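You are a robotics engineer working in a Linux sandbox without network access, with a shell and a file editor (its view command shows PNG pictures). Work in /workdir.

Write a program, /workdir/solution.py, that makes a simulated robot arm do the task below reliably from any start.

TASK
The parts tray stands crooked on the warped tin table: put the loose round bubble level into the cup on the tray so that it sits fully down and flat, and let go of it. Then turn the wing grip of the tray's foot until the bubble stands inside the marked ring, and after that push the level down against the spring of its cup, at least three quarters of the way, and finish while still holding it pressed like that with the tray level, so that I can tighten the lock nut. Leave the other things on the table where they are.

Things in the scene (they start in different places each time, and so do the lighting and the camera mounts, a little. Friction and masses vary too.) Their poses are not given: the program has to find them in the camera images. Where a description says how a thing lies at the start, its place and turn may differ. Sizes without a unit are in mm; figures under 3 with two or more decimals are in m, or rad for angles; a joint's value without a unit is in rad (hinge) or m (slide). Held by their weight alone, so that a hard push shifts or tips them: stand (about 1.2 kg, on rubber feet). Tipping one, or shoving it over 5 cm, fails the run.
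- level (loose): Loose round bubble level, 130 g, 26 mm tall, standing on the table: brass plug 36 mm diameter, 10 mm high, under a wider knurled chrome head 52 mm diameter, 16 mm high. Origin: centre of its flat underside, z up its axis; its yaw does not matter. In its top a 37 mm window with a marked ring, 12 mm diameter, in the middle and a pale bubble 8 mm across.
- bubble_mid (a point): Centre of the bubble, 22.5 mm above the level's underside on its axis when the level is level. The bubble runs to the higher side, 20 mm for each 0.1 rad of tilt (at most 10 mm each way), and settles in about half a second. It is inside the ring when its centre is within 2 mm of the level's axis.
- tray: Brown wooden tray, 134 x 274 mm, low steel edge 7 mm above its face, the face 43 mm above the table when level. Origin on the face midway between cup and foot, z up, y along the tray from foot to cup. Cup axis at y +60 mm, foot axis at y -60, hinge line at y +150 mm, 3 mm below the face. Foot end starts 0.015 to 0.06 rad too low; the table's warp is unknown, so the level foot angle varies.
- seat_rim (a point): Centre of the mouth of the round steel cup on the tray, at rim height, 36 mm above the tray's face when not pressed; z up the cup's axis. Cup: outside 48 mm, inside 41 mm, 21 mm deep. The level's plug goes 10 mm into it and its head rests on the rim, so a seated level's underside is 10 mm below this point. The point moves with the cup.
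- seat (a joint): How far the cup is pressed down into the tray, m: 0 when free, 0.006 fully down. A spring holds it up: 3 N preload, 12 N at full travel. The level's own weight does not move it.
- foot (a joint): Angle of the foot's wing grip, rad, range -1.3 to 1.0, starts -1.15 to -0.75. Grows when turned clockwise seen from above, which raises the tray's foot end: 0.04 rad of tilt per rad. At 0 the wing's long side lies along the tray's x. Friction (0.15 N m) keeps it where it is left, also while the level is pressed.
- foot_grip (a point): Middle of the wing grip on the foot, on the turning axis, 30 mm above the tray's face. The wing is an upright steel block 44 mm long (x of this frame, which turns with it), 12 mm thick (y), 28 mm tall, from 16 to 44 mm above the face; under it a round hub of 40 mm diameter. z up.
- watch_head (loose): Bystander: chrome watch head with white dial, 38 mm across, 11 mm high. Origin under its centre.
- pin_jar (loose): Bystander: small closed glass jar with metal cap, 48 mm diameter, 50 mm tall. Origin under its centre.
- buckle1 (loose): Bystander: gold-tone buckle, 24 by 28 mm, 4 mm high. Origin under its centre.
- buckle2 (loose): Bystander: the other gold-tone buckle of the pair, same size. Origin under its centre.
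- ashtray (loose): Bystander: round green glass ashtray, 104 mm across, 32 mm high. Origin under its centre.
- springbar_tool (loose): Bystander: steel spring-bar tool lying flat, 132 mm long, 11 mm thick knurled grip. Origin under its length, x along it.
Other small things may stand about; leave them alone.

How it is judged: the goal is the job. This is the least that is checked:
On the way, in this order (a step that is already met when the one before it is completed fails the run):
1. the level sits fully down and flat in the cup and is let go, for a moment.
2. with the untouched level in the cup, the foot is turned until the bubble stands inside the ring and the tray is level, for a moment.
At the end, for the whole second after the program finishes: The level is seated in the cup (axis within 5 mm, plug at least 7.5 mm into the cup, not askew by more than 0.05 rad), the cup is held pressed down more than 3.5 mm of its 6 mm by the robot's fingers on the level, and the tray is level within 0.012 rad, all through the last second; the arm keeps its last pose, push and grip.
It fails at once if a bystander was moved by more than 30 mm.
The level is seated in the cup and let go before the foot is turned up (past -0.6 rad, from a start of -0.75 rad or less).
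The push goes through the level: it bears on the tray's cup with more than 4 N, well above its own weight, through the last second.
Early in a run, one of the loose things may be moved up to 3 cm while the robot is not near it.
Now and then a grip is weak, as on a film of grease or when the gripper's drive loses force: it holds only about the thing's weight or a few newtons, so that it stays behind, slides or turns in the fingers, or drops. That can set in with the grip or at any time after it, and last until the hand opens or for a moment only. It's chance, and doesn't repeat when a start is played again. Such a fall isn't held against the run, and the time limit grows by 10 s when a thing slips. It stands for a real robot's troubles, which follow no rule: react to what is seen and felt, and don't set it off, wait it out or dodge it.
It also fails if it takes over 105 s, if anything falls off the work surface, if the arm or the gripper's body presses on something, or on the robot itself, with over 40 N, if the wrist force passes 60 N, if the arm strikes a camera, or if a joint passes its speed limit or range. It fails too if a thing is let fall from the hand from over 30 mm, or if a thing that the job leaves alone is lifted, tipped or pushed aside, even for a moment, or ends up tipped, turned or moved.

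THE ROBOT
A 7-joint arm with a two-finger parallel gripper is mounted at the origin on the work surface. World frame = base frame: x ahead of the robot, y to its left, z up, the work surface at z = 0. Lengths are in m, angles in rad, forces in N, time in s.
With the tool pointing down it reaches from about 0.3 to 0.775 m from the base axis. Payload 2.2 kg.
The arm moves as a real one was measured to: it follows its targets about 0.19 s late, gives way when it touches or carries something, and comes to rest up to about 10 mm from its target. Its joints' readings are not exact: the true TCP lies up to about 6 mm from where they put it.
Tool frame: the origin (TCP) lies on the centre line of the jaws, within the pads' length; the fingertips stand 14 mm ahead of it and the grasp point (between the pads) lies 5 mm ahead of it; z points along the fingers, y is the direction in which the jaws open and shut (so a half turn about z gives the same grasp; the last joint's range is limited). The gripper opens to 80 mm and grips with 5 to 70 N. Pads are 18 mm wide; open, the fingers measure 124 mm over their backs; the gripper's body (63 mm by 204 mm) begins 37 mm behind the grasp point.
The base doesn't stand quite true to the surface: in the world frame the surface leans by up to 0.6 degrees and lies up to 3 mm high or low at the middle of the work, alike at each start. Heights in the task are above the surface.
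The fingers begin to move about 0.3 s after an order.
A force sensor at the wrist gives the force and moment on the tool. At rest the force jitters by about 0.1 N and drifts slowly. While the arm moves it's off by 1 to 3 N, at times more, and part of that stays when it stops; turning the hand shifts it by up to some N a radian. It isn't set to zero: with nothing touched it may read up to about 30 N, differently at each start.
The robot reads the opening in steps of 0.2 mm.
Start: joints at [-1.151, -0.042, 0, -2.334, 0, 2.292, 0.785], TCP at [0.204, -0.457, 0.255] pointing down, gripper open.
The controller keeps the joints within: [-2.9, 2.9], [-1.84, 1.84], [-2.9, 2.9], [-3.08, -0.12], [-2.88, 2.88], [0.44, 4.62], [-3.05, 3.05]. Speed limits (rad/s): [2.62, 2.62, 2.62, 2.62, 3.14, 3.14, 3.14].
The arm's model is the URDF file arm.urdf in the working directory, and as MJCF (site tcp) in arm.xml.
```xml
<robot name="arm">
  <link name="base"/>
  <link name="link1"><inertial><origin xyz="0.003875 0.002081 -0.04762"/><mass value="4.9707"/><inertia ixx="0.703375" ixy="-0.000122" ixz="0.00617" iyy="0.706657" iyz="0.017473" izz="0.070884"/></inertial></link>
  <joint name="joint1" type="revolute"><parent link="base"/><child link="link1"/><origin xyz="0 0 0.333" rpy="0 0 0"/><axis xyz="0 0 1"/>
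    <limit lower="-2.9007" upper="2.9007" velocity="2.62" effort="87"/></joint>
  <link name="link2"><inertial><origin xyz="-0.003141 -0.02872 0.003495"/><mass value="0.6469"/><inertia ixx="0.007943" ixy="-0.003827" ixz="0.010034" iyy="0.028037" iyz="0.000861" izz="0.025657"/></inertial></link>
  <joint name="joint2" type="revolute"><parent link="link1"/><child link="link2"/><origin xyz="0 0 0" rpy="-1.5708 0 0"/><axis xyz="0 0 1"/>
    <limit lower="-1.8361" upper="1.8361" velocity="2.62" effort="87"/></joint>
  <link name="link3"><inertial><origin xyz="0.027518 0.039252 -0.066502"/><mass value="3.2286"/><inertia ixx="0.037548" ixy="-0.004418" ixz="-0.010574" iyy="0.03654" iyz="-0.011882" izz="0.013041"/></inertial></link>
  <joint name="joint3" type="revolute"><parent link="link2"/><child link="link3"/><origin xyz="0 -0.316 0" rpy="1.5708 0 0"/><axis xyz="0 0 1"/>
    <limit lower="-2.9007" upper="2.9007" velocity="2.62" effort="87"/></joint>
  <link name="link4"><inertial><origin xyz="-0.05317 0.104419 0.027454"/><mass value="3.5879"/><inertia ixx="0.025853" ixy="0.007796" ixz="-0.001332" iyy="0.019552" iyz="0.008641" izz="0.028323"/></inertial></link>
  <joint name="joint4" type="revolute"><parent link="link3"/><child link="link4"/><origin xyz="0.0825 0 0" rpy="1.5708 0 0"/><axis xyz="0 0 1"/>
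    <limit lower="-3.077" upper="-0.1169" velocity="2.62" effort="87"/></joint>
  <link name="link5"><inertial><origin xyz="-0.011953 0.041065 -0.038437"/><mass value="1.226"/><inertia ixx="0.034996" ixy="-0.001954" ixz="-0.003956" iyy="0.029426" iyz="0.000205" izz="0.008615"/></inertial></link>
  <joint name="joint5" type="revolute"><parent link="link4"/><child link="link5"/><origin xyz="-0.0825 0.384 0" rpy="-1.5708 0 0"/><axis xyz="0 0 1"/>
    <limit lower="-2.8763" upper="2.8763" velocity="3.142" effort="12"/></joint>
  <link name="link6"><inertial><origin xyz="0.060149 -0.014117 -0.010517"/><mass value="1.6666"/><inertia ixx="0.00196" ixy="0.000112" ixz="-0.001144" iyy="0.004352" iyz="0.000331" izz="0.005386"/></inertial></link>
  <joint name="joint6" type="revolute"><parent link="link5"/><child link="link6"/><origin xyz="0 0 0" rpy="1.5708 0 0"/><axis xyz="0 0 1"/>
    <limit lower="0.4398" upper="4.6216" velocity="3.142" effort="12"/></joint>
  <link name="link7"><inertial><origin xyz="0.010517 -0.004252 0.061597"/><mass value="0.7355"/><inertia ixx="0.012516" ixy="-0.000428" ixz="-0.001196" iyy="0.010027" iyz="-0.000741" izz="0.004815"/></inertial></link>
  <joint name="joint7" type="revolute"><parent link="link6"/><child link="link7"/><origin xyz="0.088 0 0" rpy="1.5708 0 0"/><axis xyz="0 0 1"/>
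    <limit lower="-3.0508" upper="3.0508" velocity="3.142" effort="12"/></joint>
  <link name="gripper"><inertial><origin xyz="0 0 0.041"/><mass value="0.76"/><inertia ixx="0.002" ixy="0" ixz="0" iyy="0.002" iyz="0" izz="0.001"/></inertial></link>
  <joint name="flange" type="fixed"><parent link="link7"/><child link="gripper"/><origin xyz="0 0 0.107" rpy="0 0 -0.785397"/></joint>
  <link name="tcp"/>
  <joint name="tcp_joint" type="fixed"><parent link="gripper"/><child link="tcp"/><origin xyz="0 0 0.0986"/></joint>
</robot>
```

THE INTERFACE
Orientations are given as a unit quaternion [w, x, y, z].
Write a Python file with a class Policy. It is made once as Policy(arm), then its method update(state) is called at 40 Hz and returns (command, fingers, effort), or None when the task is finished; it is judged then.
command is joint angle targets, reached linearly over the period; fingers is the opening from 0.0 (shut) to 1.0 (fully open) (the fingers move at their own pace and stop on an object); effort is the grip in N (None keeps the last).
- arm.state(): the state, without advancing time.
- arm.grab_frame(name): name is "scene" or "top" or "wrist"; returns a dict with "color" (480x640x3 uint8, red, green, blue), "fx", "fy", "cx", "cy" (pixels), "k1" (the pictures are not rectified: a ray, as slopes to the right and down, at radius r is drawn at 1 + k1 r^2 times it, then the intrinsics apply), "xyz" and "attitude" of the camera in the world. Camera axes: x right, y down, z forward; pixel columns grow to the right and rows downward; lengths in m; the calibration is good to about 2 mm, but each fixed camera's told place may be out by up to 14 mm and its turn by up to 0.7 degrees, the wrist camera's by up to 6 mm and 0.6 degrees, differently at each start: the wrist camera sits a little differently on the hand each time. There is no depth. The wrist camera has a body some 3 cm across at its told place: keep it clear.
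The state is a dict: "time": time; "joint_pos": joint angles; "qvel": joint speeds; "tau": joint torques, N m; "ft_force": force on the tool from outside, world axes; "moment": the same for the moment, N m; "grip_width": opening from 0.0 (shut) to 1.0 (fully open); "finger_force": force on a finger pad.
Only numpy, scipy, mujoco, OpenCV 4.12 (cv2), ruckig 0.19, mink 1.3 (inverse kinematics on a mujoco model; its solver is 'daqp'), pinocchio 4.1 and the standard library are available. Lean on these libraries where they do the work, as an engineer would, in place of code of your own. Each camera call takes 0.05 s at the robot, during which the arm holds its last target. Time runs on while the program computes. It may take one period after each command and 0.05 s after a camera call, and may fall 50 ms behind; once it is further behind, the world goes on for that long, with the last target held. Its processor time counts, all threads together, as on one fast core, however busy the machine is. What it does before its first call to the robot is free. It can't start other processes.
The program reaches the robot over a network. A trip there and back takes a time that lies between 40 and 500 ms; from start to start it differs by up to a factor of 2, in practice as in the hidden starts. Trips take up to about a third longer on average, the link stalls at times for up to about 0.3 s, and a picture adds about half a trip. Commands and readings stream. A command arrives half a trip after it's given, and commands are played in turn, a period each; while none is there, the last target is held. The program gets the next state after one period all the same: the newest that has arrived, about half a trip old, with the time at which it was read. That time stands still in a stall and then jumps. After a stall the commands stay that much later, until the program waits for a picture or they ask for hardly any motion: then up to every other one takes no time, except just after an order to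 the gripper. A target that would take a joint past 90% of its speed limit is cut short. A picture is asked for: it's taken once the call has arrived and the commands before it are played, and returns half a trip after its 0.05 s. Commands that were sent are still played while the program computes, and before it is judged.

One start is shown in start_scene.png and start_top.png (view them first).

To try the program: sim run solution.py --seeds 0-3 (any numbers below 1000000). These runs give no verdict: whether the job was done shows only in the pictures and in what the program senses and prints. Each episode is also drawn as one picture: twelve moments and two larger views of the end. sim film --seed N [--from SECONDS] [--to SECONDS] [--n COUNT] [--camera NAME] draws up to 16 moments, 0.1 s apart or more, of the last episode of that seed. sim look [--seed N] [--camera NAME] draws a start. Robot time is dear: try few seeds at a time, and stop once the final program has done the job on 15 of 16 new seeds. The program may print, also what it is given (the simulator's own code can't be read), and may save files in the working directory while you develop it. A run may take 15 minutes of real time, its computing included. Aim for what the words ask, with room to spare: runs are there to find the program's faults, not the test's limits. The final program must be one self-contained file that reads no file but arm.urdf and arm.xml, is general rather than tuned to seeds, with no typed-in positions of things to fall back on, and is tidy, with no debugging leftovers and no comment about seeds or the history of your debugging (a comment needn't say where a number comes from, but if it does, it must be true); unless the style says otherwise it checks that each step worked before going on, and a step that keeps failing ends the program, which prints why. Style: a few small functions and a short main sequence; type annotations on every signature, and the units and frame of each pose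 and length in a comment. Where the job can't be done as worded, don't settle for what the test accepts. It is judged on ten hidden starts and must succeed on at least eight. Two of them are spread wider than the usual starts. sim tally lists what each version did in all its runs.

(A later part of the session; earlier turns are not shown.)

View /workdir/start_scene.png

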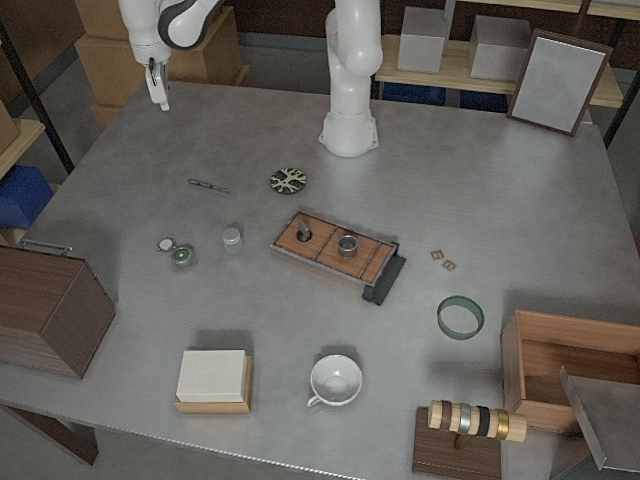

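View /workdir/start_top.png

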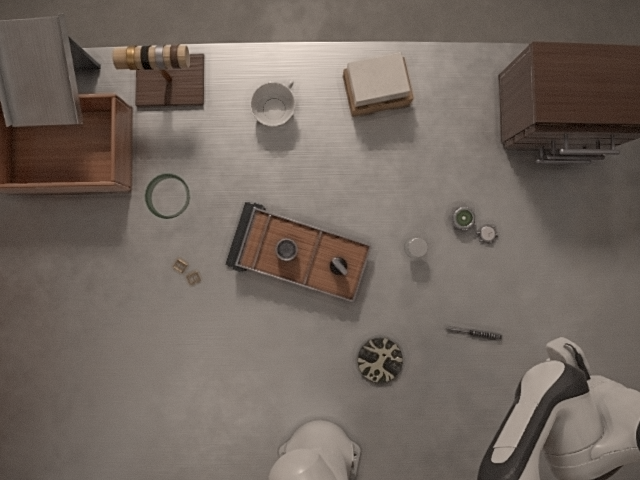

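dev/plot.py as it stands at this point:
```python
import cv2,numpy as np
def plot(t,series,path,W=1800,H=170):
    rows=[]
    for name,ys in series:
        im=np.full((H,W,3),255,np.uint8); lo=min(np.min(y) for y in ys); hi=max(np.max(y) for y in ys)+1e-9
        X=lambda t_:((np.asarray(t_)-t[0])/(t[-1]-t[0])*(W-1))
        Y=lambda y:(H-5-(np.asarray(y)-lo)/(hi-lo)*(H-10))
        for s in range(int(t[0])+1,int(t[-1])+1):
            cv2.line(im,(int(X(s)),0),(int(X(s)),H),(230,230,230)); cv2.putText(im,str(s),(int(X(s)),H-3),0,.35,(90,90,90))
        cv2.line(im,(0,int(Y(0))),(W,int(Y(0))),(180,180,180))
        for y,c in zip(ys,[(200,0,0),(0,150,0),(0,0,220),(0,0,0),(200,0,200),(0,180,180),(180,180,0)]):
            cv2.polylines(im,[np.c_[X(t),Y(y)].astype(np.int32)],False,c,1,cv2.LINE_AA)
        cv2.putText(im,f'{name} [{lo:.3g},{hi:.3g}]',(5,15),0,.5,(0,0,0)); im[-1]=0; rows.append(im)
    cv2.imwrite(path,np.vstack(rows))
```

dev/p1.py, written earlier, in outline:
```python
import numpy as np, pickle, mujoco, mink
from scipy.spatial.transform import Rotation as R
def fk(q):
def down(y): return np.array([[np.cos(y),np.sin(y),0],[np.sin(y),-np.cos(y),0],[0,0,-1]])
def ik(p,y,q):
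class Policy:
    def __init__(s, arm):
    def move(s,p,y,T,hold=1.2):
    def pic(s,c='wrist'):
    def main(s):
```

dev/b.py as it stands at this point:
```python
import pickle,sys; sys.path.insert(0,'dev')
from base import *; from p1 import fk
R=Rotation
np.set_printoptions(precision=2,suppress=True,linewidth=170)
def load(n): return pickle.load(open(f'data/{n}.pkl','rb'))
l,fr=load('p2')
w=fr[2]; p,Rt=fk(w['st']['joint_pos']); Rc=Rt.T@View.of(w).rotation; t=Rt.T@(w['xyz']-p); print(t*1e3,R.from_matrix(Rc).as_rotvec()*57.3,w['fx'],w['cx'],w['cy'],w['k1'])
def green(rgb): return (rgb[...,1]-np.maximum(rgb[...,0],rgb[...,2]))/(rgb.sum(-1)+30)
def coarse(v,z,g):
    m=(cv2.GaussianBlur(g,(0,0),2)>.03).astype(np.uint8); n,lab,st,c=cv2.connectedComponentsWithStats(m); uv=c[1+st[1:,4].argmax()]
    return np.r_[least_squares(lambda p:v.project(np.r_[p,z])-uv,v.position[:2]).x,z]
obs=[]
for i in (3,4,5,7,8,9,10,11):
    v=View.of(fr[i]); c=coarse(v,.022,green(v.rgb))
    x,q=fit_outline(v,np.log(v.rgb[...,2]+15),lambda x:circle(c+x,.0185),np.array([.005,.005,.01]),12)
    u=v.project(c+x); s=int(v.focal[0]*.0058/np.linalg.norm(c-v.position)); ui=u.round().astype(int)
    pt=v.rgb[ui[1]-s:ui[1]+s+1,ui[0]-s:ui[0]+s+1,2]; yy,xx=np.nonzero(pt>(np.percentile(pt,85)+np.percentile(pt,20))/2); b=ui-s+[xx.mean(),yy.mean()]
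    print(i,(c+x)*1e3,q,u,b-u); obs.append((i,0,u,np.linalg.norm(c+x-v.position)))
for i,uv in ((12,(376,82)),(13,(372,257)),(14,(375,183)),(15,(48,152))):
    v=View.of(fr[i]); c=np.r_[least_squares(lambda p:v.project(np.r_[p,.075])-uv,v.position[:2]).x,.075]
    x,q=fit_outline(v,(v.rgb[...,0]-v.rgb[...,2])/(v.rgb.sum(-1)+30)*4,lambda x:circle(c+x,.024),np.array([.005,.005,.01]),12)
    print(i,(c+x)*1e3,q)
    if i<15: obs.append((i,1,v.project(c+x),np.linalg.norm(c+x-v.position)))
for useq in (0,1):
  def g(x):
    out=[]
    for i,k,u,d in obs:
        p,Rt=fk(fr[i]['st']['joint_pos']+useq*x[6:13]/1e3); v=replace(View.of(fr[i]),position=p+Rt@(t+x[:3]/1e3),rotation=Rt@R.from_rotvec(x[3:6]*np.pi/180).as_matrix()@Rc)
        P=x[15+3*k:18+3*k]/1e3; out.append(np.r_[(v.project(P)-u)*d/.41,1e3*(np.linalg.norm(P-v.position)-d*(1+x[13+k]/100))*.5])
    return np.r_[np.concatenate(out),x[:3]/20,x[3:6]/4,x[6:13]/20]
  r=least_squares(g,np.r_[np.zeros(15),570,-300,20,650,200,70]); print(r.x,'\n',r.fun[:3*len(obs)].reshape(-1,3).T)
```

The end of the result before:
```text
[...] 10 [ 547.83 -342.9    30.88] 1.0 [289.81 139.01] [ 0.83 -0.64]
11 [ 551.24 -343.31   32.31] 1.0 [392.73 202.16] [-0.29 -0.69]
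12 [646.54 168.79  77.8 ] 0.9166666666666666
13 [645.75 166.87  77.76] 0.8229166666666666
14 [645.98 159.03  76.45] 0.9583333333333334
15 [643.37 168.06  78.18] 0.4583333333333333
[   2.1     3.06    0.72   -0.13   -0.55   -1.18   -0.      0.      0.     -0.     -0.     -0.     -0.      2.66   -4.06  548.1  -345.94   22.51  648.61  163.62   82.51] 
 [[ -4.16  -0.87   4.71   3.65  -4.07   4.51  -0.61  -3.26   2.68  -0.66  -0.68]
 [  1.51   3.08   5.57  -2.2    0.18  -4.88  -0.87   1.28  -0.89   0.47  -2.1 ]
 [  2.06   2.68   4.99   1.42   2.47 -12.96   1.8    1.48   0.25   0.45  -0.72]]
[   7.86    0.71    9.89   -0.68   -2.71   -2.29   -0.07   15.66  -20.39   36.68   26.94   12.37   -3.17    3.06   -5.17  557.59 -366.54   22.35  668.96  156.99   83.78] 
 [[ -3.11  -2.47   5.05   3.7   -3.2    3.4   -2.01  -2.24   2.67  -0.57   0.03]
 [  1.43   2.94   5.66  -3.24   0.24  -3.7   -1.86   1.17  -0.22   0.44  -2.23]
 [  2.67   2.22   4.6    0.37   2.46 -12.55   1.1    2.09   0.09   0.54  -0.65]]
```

```bash
cd /workdir; python - <<'E'
s=open('dev/b.py').read()
s=s.replace("for i in (3,4,5,7,8,9,10,11):\n    v=View.of(fr[i]); c=coarse(v,.022,green(v.rgb))","ims=[]\nfor i,uv in ((3,(395,198)),(4,(447,83)),(5,(380,234)),(7,(340,173)),(8,(467,314)),(9,(569,132)),(10,(290,138)),(11,(392,202))):\n    v=View.of(fr[i]); c=np.r_[least_squares(lambda p:v.project(np.r_[p,.028])-uv,v.position[:2]).x,.028]")
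s=s.replace("obs.append((i,0,u,np.linalg.norm(c+x-v.position)))","obs.append((i,0,b,np.linalg.norm(c+x-v.position)))\n    ims.append(draw(v,circle(c+x,.0185)[0]))")
s=s.replace("    if i<15:","    ims.append(draw(v,circle(c+x,.024)[0]))\n    if i<15:")
s=s.replace("obs=[]","""obs=[]
def draw(v,P,s=90):
    uv=v.project(P); o=uv.mean(0).round()-s; k=480/(2*s)
    im=cv2.warpAffine(v.rgb[...,::-1].astype(np.uint8),np.array([[k,0,-o[0]*k],[0,k,-o[1]*k]]),(480,480),flags=cv2.INTER_CUBIC)
    for p in (uv-o)*k: cv2.circle(im,p.round().astype(int),1,(0,0,255),-1)
    return im""")
s+="cv2.imwrite('/tmp/a.png',np.vstack([np.hstack(ims[4*r:4*r+4]) for r in range(3)]))\n"
open('dev/b.py','w').write(s)
E
python dev/b.py
```

View /tmp/a.png

```text
[ 71.94  -6.53 -79.22] [-15.6  -15.56  89.03] 408.8538788052654 318.811985281388 234.78017284368434 -0.07648396246527156
3 [ 551.49 -343.1    32.94] 1.0 [395.26 198.8 ] [-0.3  -0.44]
4 [ 549.32 -340.35   32.31] 0.8333333333333334 [448.16  82.33] [-1.62  0.2 ]
5 [ 547.25 -346.92   32.85] 0.9583333333333334 [381.84 235.61] [-1.23 -1.63]
7 [ 555.47 -342.06   29.86] 0.9895833333333334 [340.3  175.06] [-0.48 -2.22]
8 [ 551.15 -341.88   30.38] 0.7708333333333334 [468.72 316.8 ] [-1.86 -3.19]
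9 [ 552.31 -338.21   34.13] 0.875 [572.97 132.89] [-2.93 -0.1 ]
10 [ 547.82 -342.9    30.89] 1.0 [289.81 139.02] [ 0.84 -0.66]
11 [ 551.31 -343.25   32.52] 1.0 [392.7  202.15] [-0.26 -0.67]
12 [646.54 168.79  77.8 ] 0.9166666666666666
13 [645.75 166.87  77.76] 0.8229166666666666
14 [645.98 159.03  76.45] 0.9583333333333334
15 [643.37 168.06  78.18] 0.4583333333333333
[   5.26    6.2     0.75    0.27   -0.43    1.69   -0.     -0.      0.     -0.     -0.      0.      0.      3.56   -1.92  552.12 -347.03   24.86  650.39  163.33   79.38] 
 [[-0.27 -0.21  0.03 -0.06  0.12  0.18 -0.94  0.76  0.03  0.03 -0.01]
 [ 0.05 -0.02 -0.22 -0.02  0.17  0.3  -0.16 -0.01 -0.06 -0.03 -0.03]
 [-0.55  0.52  1.07 -0.53  0.38  1.05 -0.12 -1.    0.11  0.34 -0.46]]
[   3.54    5.56    0.94    0.16    0.09    1.46   -0.      9.79   -2.24   -1.74   -0.47   -8.52    2.52    3.23   -2.05  545.65 -344.9    16.79  645.    160.29   70.81] 
 [[-0.35  0.1  -0.08 -0.04 -0.14  0.09 -0.54  0.67 -0.01  0.08 -0.07]
 [ 0.06 -0.14 -0.12  0.16  0.27  0.03 -0.06  0.01 -0.13 -0.01 -0.04]
 [-0.49  0.49  1.05 -0.43  0.24  0.94 -0.1  -0.95  0.12  0.34 -0.47]]
```

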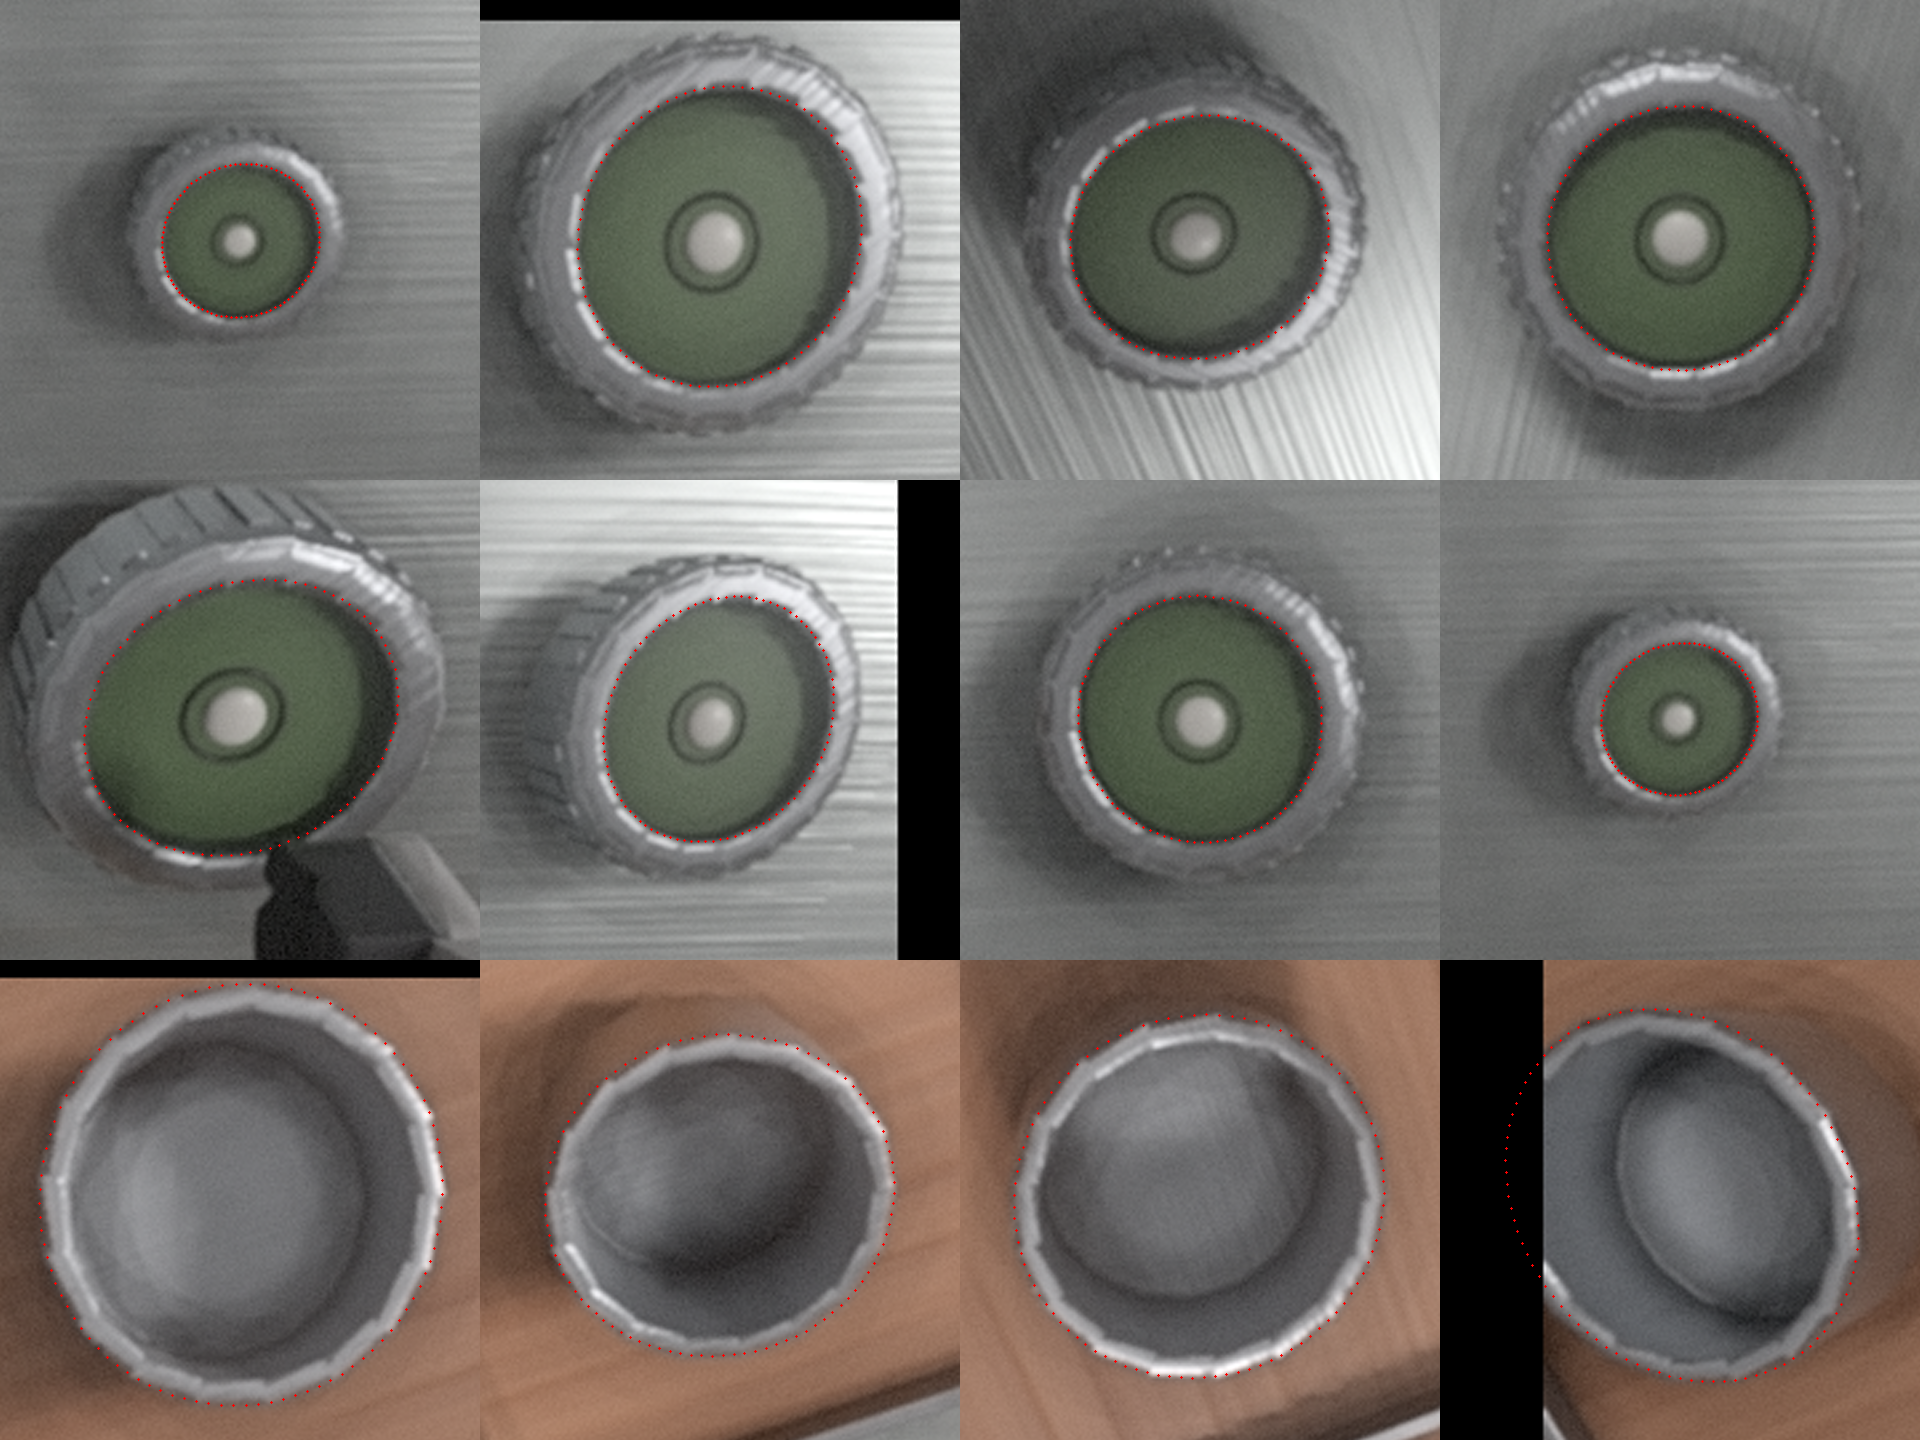

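```bash
cd /workdir; cat > dev/c.py <<'E'
exec(open('dev/b.py').read().replace('print(','(lambda *a:0)('))
def pads(G,o=.04):
    w,hx,zr,w2=G; E=[];N=[]
    for s in(-1,1):
        a,b,c,d,e=np.array([[hx,s*(o+.002),.014],[hx,s*(o+w),.014],[hx,s*(o+w),zr],[-hx,s*(o+w2),zr],[-hx,s*(o+.002),zr]])
        for p,q,n in((a,b,[0,0,1]),(b,c,[0,s,0]),(c,d,[0,s,0]),(d,e,[-1,0,0])):
            P=np.linspace(p,q,12)[1:-1]; E.append(P);N.append(P+np.array(n)*1e-4)
    return np.array([np.vstack(E),np.vstack(N)])
ims=[]
for name,idx in(('p1',(0,1,2,4,5)),('p2',(2,3,4,5,8,12,16))):
  l,fr=load(name)
  for i in idx:
    v=replace(View.of(fr[i]),position=t,rotation=Rc); P=pads((.0093,.0087,-.0003,.0083))
    def mv(x): return (P-t-x[:3])@R.from_rotvec(x[3:]).as_matrix()+t
    sh=np.log(v.rgb.max(-1)+15)
    # coarse
    best=max(((lambda uv:(sample(sh,(uv[0]+2*(uv[1]-uv[0])/np.linalg.norm(uv[1]-uv[0],axis=1,keepdims=True))[None])-sample(sh,(uv[0]-2*(uv[1]-uv[0])/np.linalg.norm(uv[1]-uv[0],axis=1,keepdims=True))[None])).sum())(v.project(mv(np.r_[a,b,c,0,0,0]/1e3))),(a,b,c)) for a in range(-12,13) for b in range(-12,13) for c in range(-8,9,2))
    x0=np.r_[best[1],0,0,0]/1e3
    x,q=fit_outline(v,sh,lambda x:mv(x+x0),np.array([.004]*3+[.002,.002,.01]),6); x=x+x0
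    print(name,i,x[:3]*1e3,x[3:]*57.3,q, 'tcp in cam',1e3*(-(t+x[:3])@R.from_rotvec(x[3:]).as_matrix()))
    im=cv2.resize(v.rgb[340:480,100:600,::-1].astype(np.uint8),None,fx=2,fy=2)
    for p in (v.project(mv(x))[0]-[100,340])*2+.5: cv2.circle(im,p.round().astype(int),1,(0,0,255),-1)
    ims.append(im)
cv2.imwrite('/tmp/a.png',np.vstack([np.hstack(ims[2*r:2*r+2]) for r in range(6)]))
for x in ([9.86,1.87,2.66,.035,-.8,1.59],[8.1,.75,1.17,-.14,-.45,1.4],[5.26,6.2,.75,.27,-.43,1.69],[3.54,5.56,.94,.16,.09,1.46]):
    x=np.array(x); print('bundle',-(t*1e3+x[:3])@R.from_rotvec(x[3:]/57.3).as_matrix())
E
python dev/c.py
```

View /tmp/a.png

```text
p1 0 [ 4.99 -7.01  6.11] [-1.58  0.   -0.87] 0.875 tcp in cam [-77.11  10.35  73.44]
p1 1 [ 4.64 -5.48  6.47] [-1.04 -0.03 -0.4 ] 0.8375 tcp in cam [-76.61  10.15  72.98]
p1 2 [ 4.52 -5.54  6.54] [-1.07 -0.02 -0.43] 0.8375 tcp in cam [-76.51  10.13  72.91]
p1 4 [ 4.58 -5.57  6.51] [-1.05 -0.02 -0.44] 0.85 tcp in cam [-76.58  10.17  72.94]
p1 5 [ 4.55 -5.38  6.49] [-1.01 -0.02 -0.38] 0.8375 tcp in cam [-76.54  10.12  72.94]
p2 2 [3.98 3.52 5.38] [ 0.   -0.04  0.32] 0.8 tcp in cam [-75.85   3.43  73.89]
p2 3 [4.52 3.71 4.79] [ 0.03 -0.02  0.34] 0.85 tcp in cam [-76.42   3.31  74.45]
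p2 4 [4.5  3.7  4.79] [ 0.02 -0.02  0.33] 0.8625 tcp in cam [-76.4    3.3   74.44]
p2 5 [4.05 2.9  4.97] [ 0.   -0.01  0.11] 0.4 tcp in cam [-75.97   3.77  74.26]
p2 8 [4.48 3.94 4.8 ] [ 0.05 -0.01  0.42] 0.8375 tcp in cam [-76.38   3.21  74.43]
p2 12 [4.54 3.59 4.75] [ 0.03 -0.01  0.29] 0.8875 tcp in cam [-76.45   3.36  74.48]
p2 16 [4.45 3.15 4.66] [ 0.   -0.01  0.16] 0.55 tcp in cam [-76.37   3.6   74.57]
bundle [-80.56   6.96  77.69]
bundle [-79.26   7.53  78.69]
bundle [-76.56   2.96  79.04]
bundle [-75.55   3.11  78.15]
```

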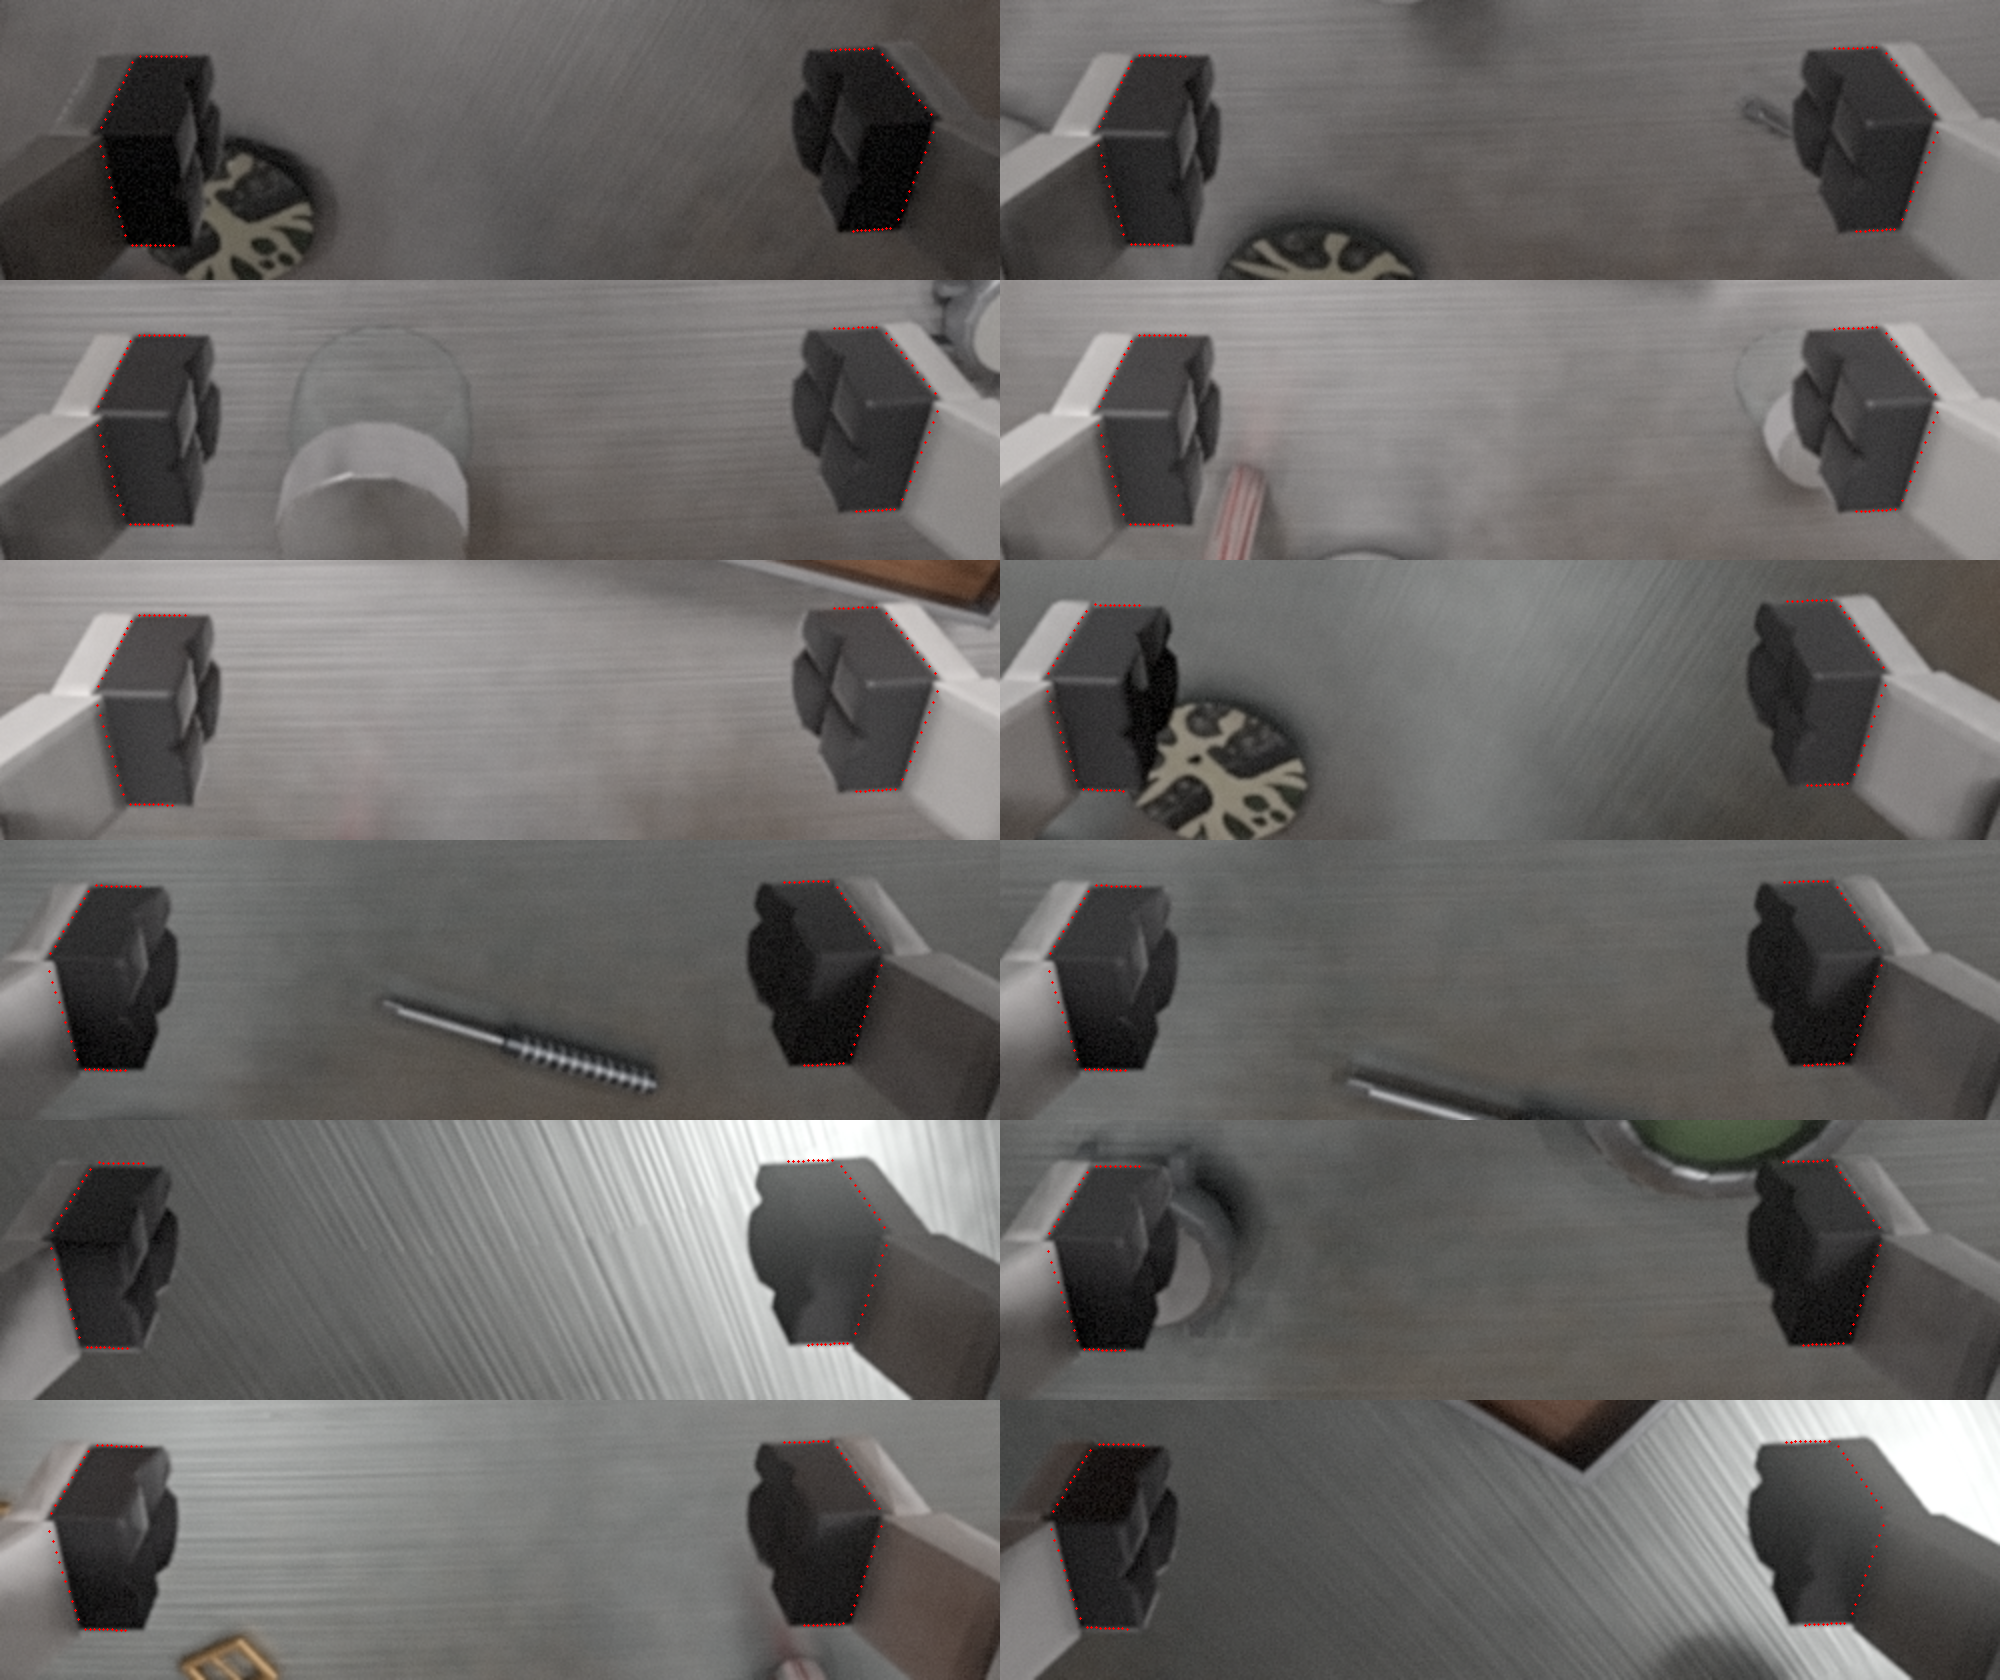

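```bash
cd /workdir; cat > dev/d.py <<'E'
import pickle,sys; sys.path.insert(0,'dev')
from plot import *; from p1 import *
np.set_printoptions(precision=2,suppress=True,linewidth=170)
for name in sys.argv[1:]:
  l=pickle.load(open(f'data/{name}.pkl','rb'))[0]
  t=np.array([x[0]['time'] for x in l]); q=np.array([x[0]['joint_pos'] for x in l]); c=np.array([x[1] for x in l]); v=np.array([x[0]['qvel'] for x in l]); tau=np.array([x[0]['tau'] for x in l])
  G=[];Js=[]
  for qq in q:
    D.qpos[:]=qq; D.qvel[:]=0; mujoco.mj_forward(M,D); G.append(D.qfrc_bias.copy()); J=np.zeros((6,7)); mujoco.mj_jacSite(M,D,J[:3],J[3:],0); Js.append(J)
  G=np.array(G);Js=np.array(Js)
  rest=np.array([i>25 and np.abs(c[i]-c[i-17:i]).max()<1e-4 and np.abs(v[i]).max()<.008 for i in range(len(t))]); print(rest.sum())
  A=[];b=[]
  for J,e,y in zip(Js[rest],(c-q)[rest],(tau-G)[rest]):
    A.append(np.c_[np.diag(e),J[:3].T@J[:3]@e,J[3:].T@J[3:]@e,np.eye(7)]); b.append(y)
  A=np.vstack(A);b=np.concatenate(b); x=np.linalg.lstsq(A,b,rcond=None)[0]; print(x,(A@x-b).reshape(-1,7).std(0))
  print('guess',(A[:,:9]@[40,30,50,25,35,25,10,400,15]-b).reshape(-1,7).std(0))
  for j in range(7):
    o=[]
    for s in (1,-1):
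        k=(s*v[:,j]>.004)&(s*v[:,j]<.03)&(np.abs(v).max(1)<.06)
        o.append(np.percentile((tau-G)[k,j],[25,50,75]) if k.sum() else 0)
    print(j+1,*o)
plot(t,[(f'j{j+1}',[np.clip((tau-G)[:,j],-2.5,2.5),np.clip((q-np.array([x[3] for x in l]))[:,j]*200,-2.5,2.5),np.clip(v[:,j]*30,-1,1)]) for j in range(7)],'/tmp/a.png')
E
python dev/d.py p2
cat > dev/e.py <<'E'
exec(open('dev/b.py').read().replace('print(','(lambda *a:0)('))
l,fr=load('p1'); v=View.of(fr[4]); ims=[]
for z in (.040,.076):
  g=np.arange(-200,200,.5)/1e3; X,Y=np.meshgrid(g,g); yaw=-.37
  P=np.array([.622,-.05,z])-Y[...,None]*heading(yaw)-X[...,None]*heading(yaw+np.pi/2)
  im=sample(v.rgb,v.project(P))[...,::-1].astype(np.uint8).copy()
  for k in range(0,800,40): cv2.line(im,(k,390),(k,410),(255,255,0)); cv2.line(im,(390,k),(410,k),(255,255,0))
  ims.append(im)
cv2.imwrite('/tmp/b.png',np.hstack(ims))
E
python dev/e.py
```

View /tmp/a.png

View /tmp/b.png

```text
94
[ 48.47  47.07  43.51  22.06  21.64  27.85  17.41 267.67   4.67  -0.14   0.33  -0.12  -0.12  -0.06  -0.08   0.01] [0.09 0.09 0.08 0.1  0.07 0.09 0.06]
guess [0.15 0.23 0.14 0.34 0.07 0.21 0.05]
1 [0.17 0.35 0.58] [-1.34 -1.23 -1.02]
2 [1.25 1.45 1.73] [-0.67 -0.58 -0.46]
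3 [-0.03  0.2   0.42] [-1.26 -0.99 -0.9 ]
4 [0.09 0.16 0.26] [-1.5  -1.36 -1.26]
5 0 0
6 [0.64 0.71 0.75] [-0.96 -0.9  -0.85]
7 [0.31 0.35 0.39] [-0.38 -0.34 -0.3 ]
```

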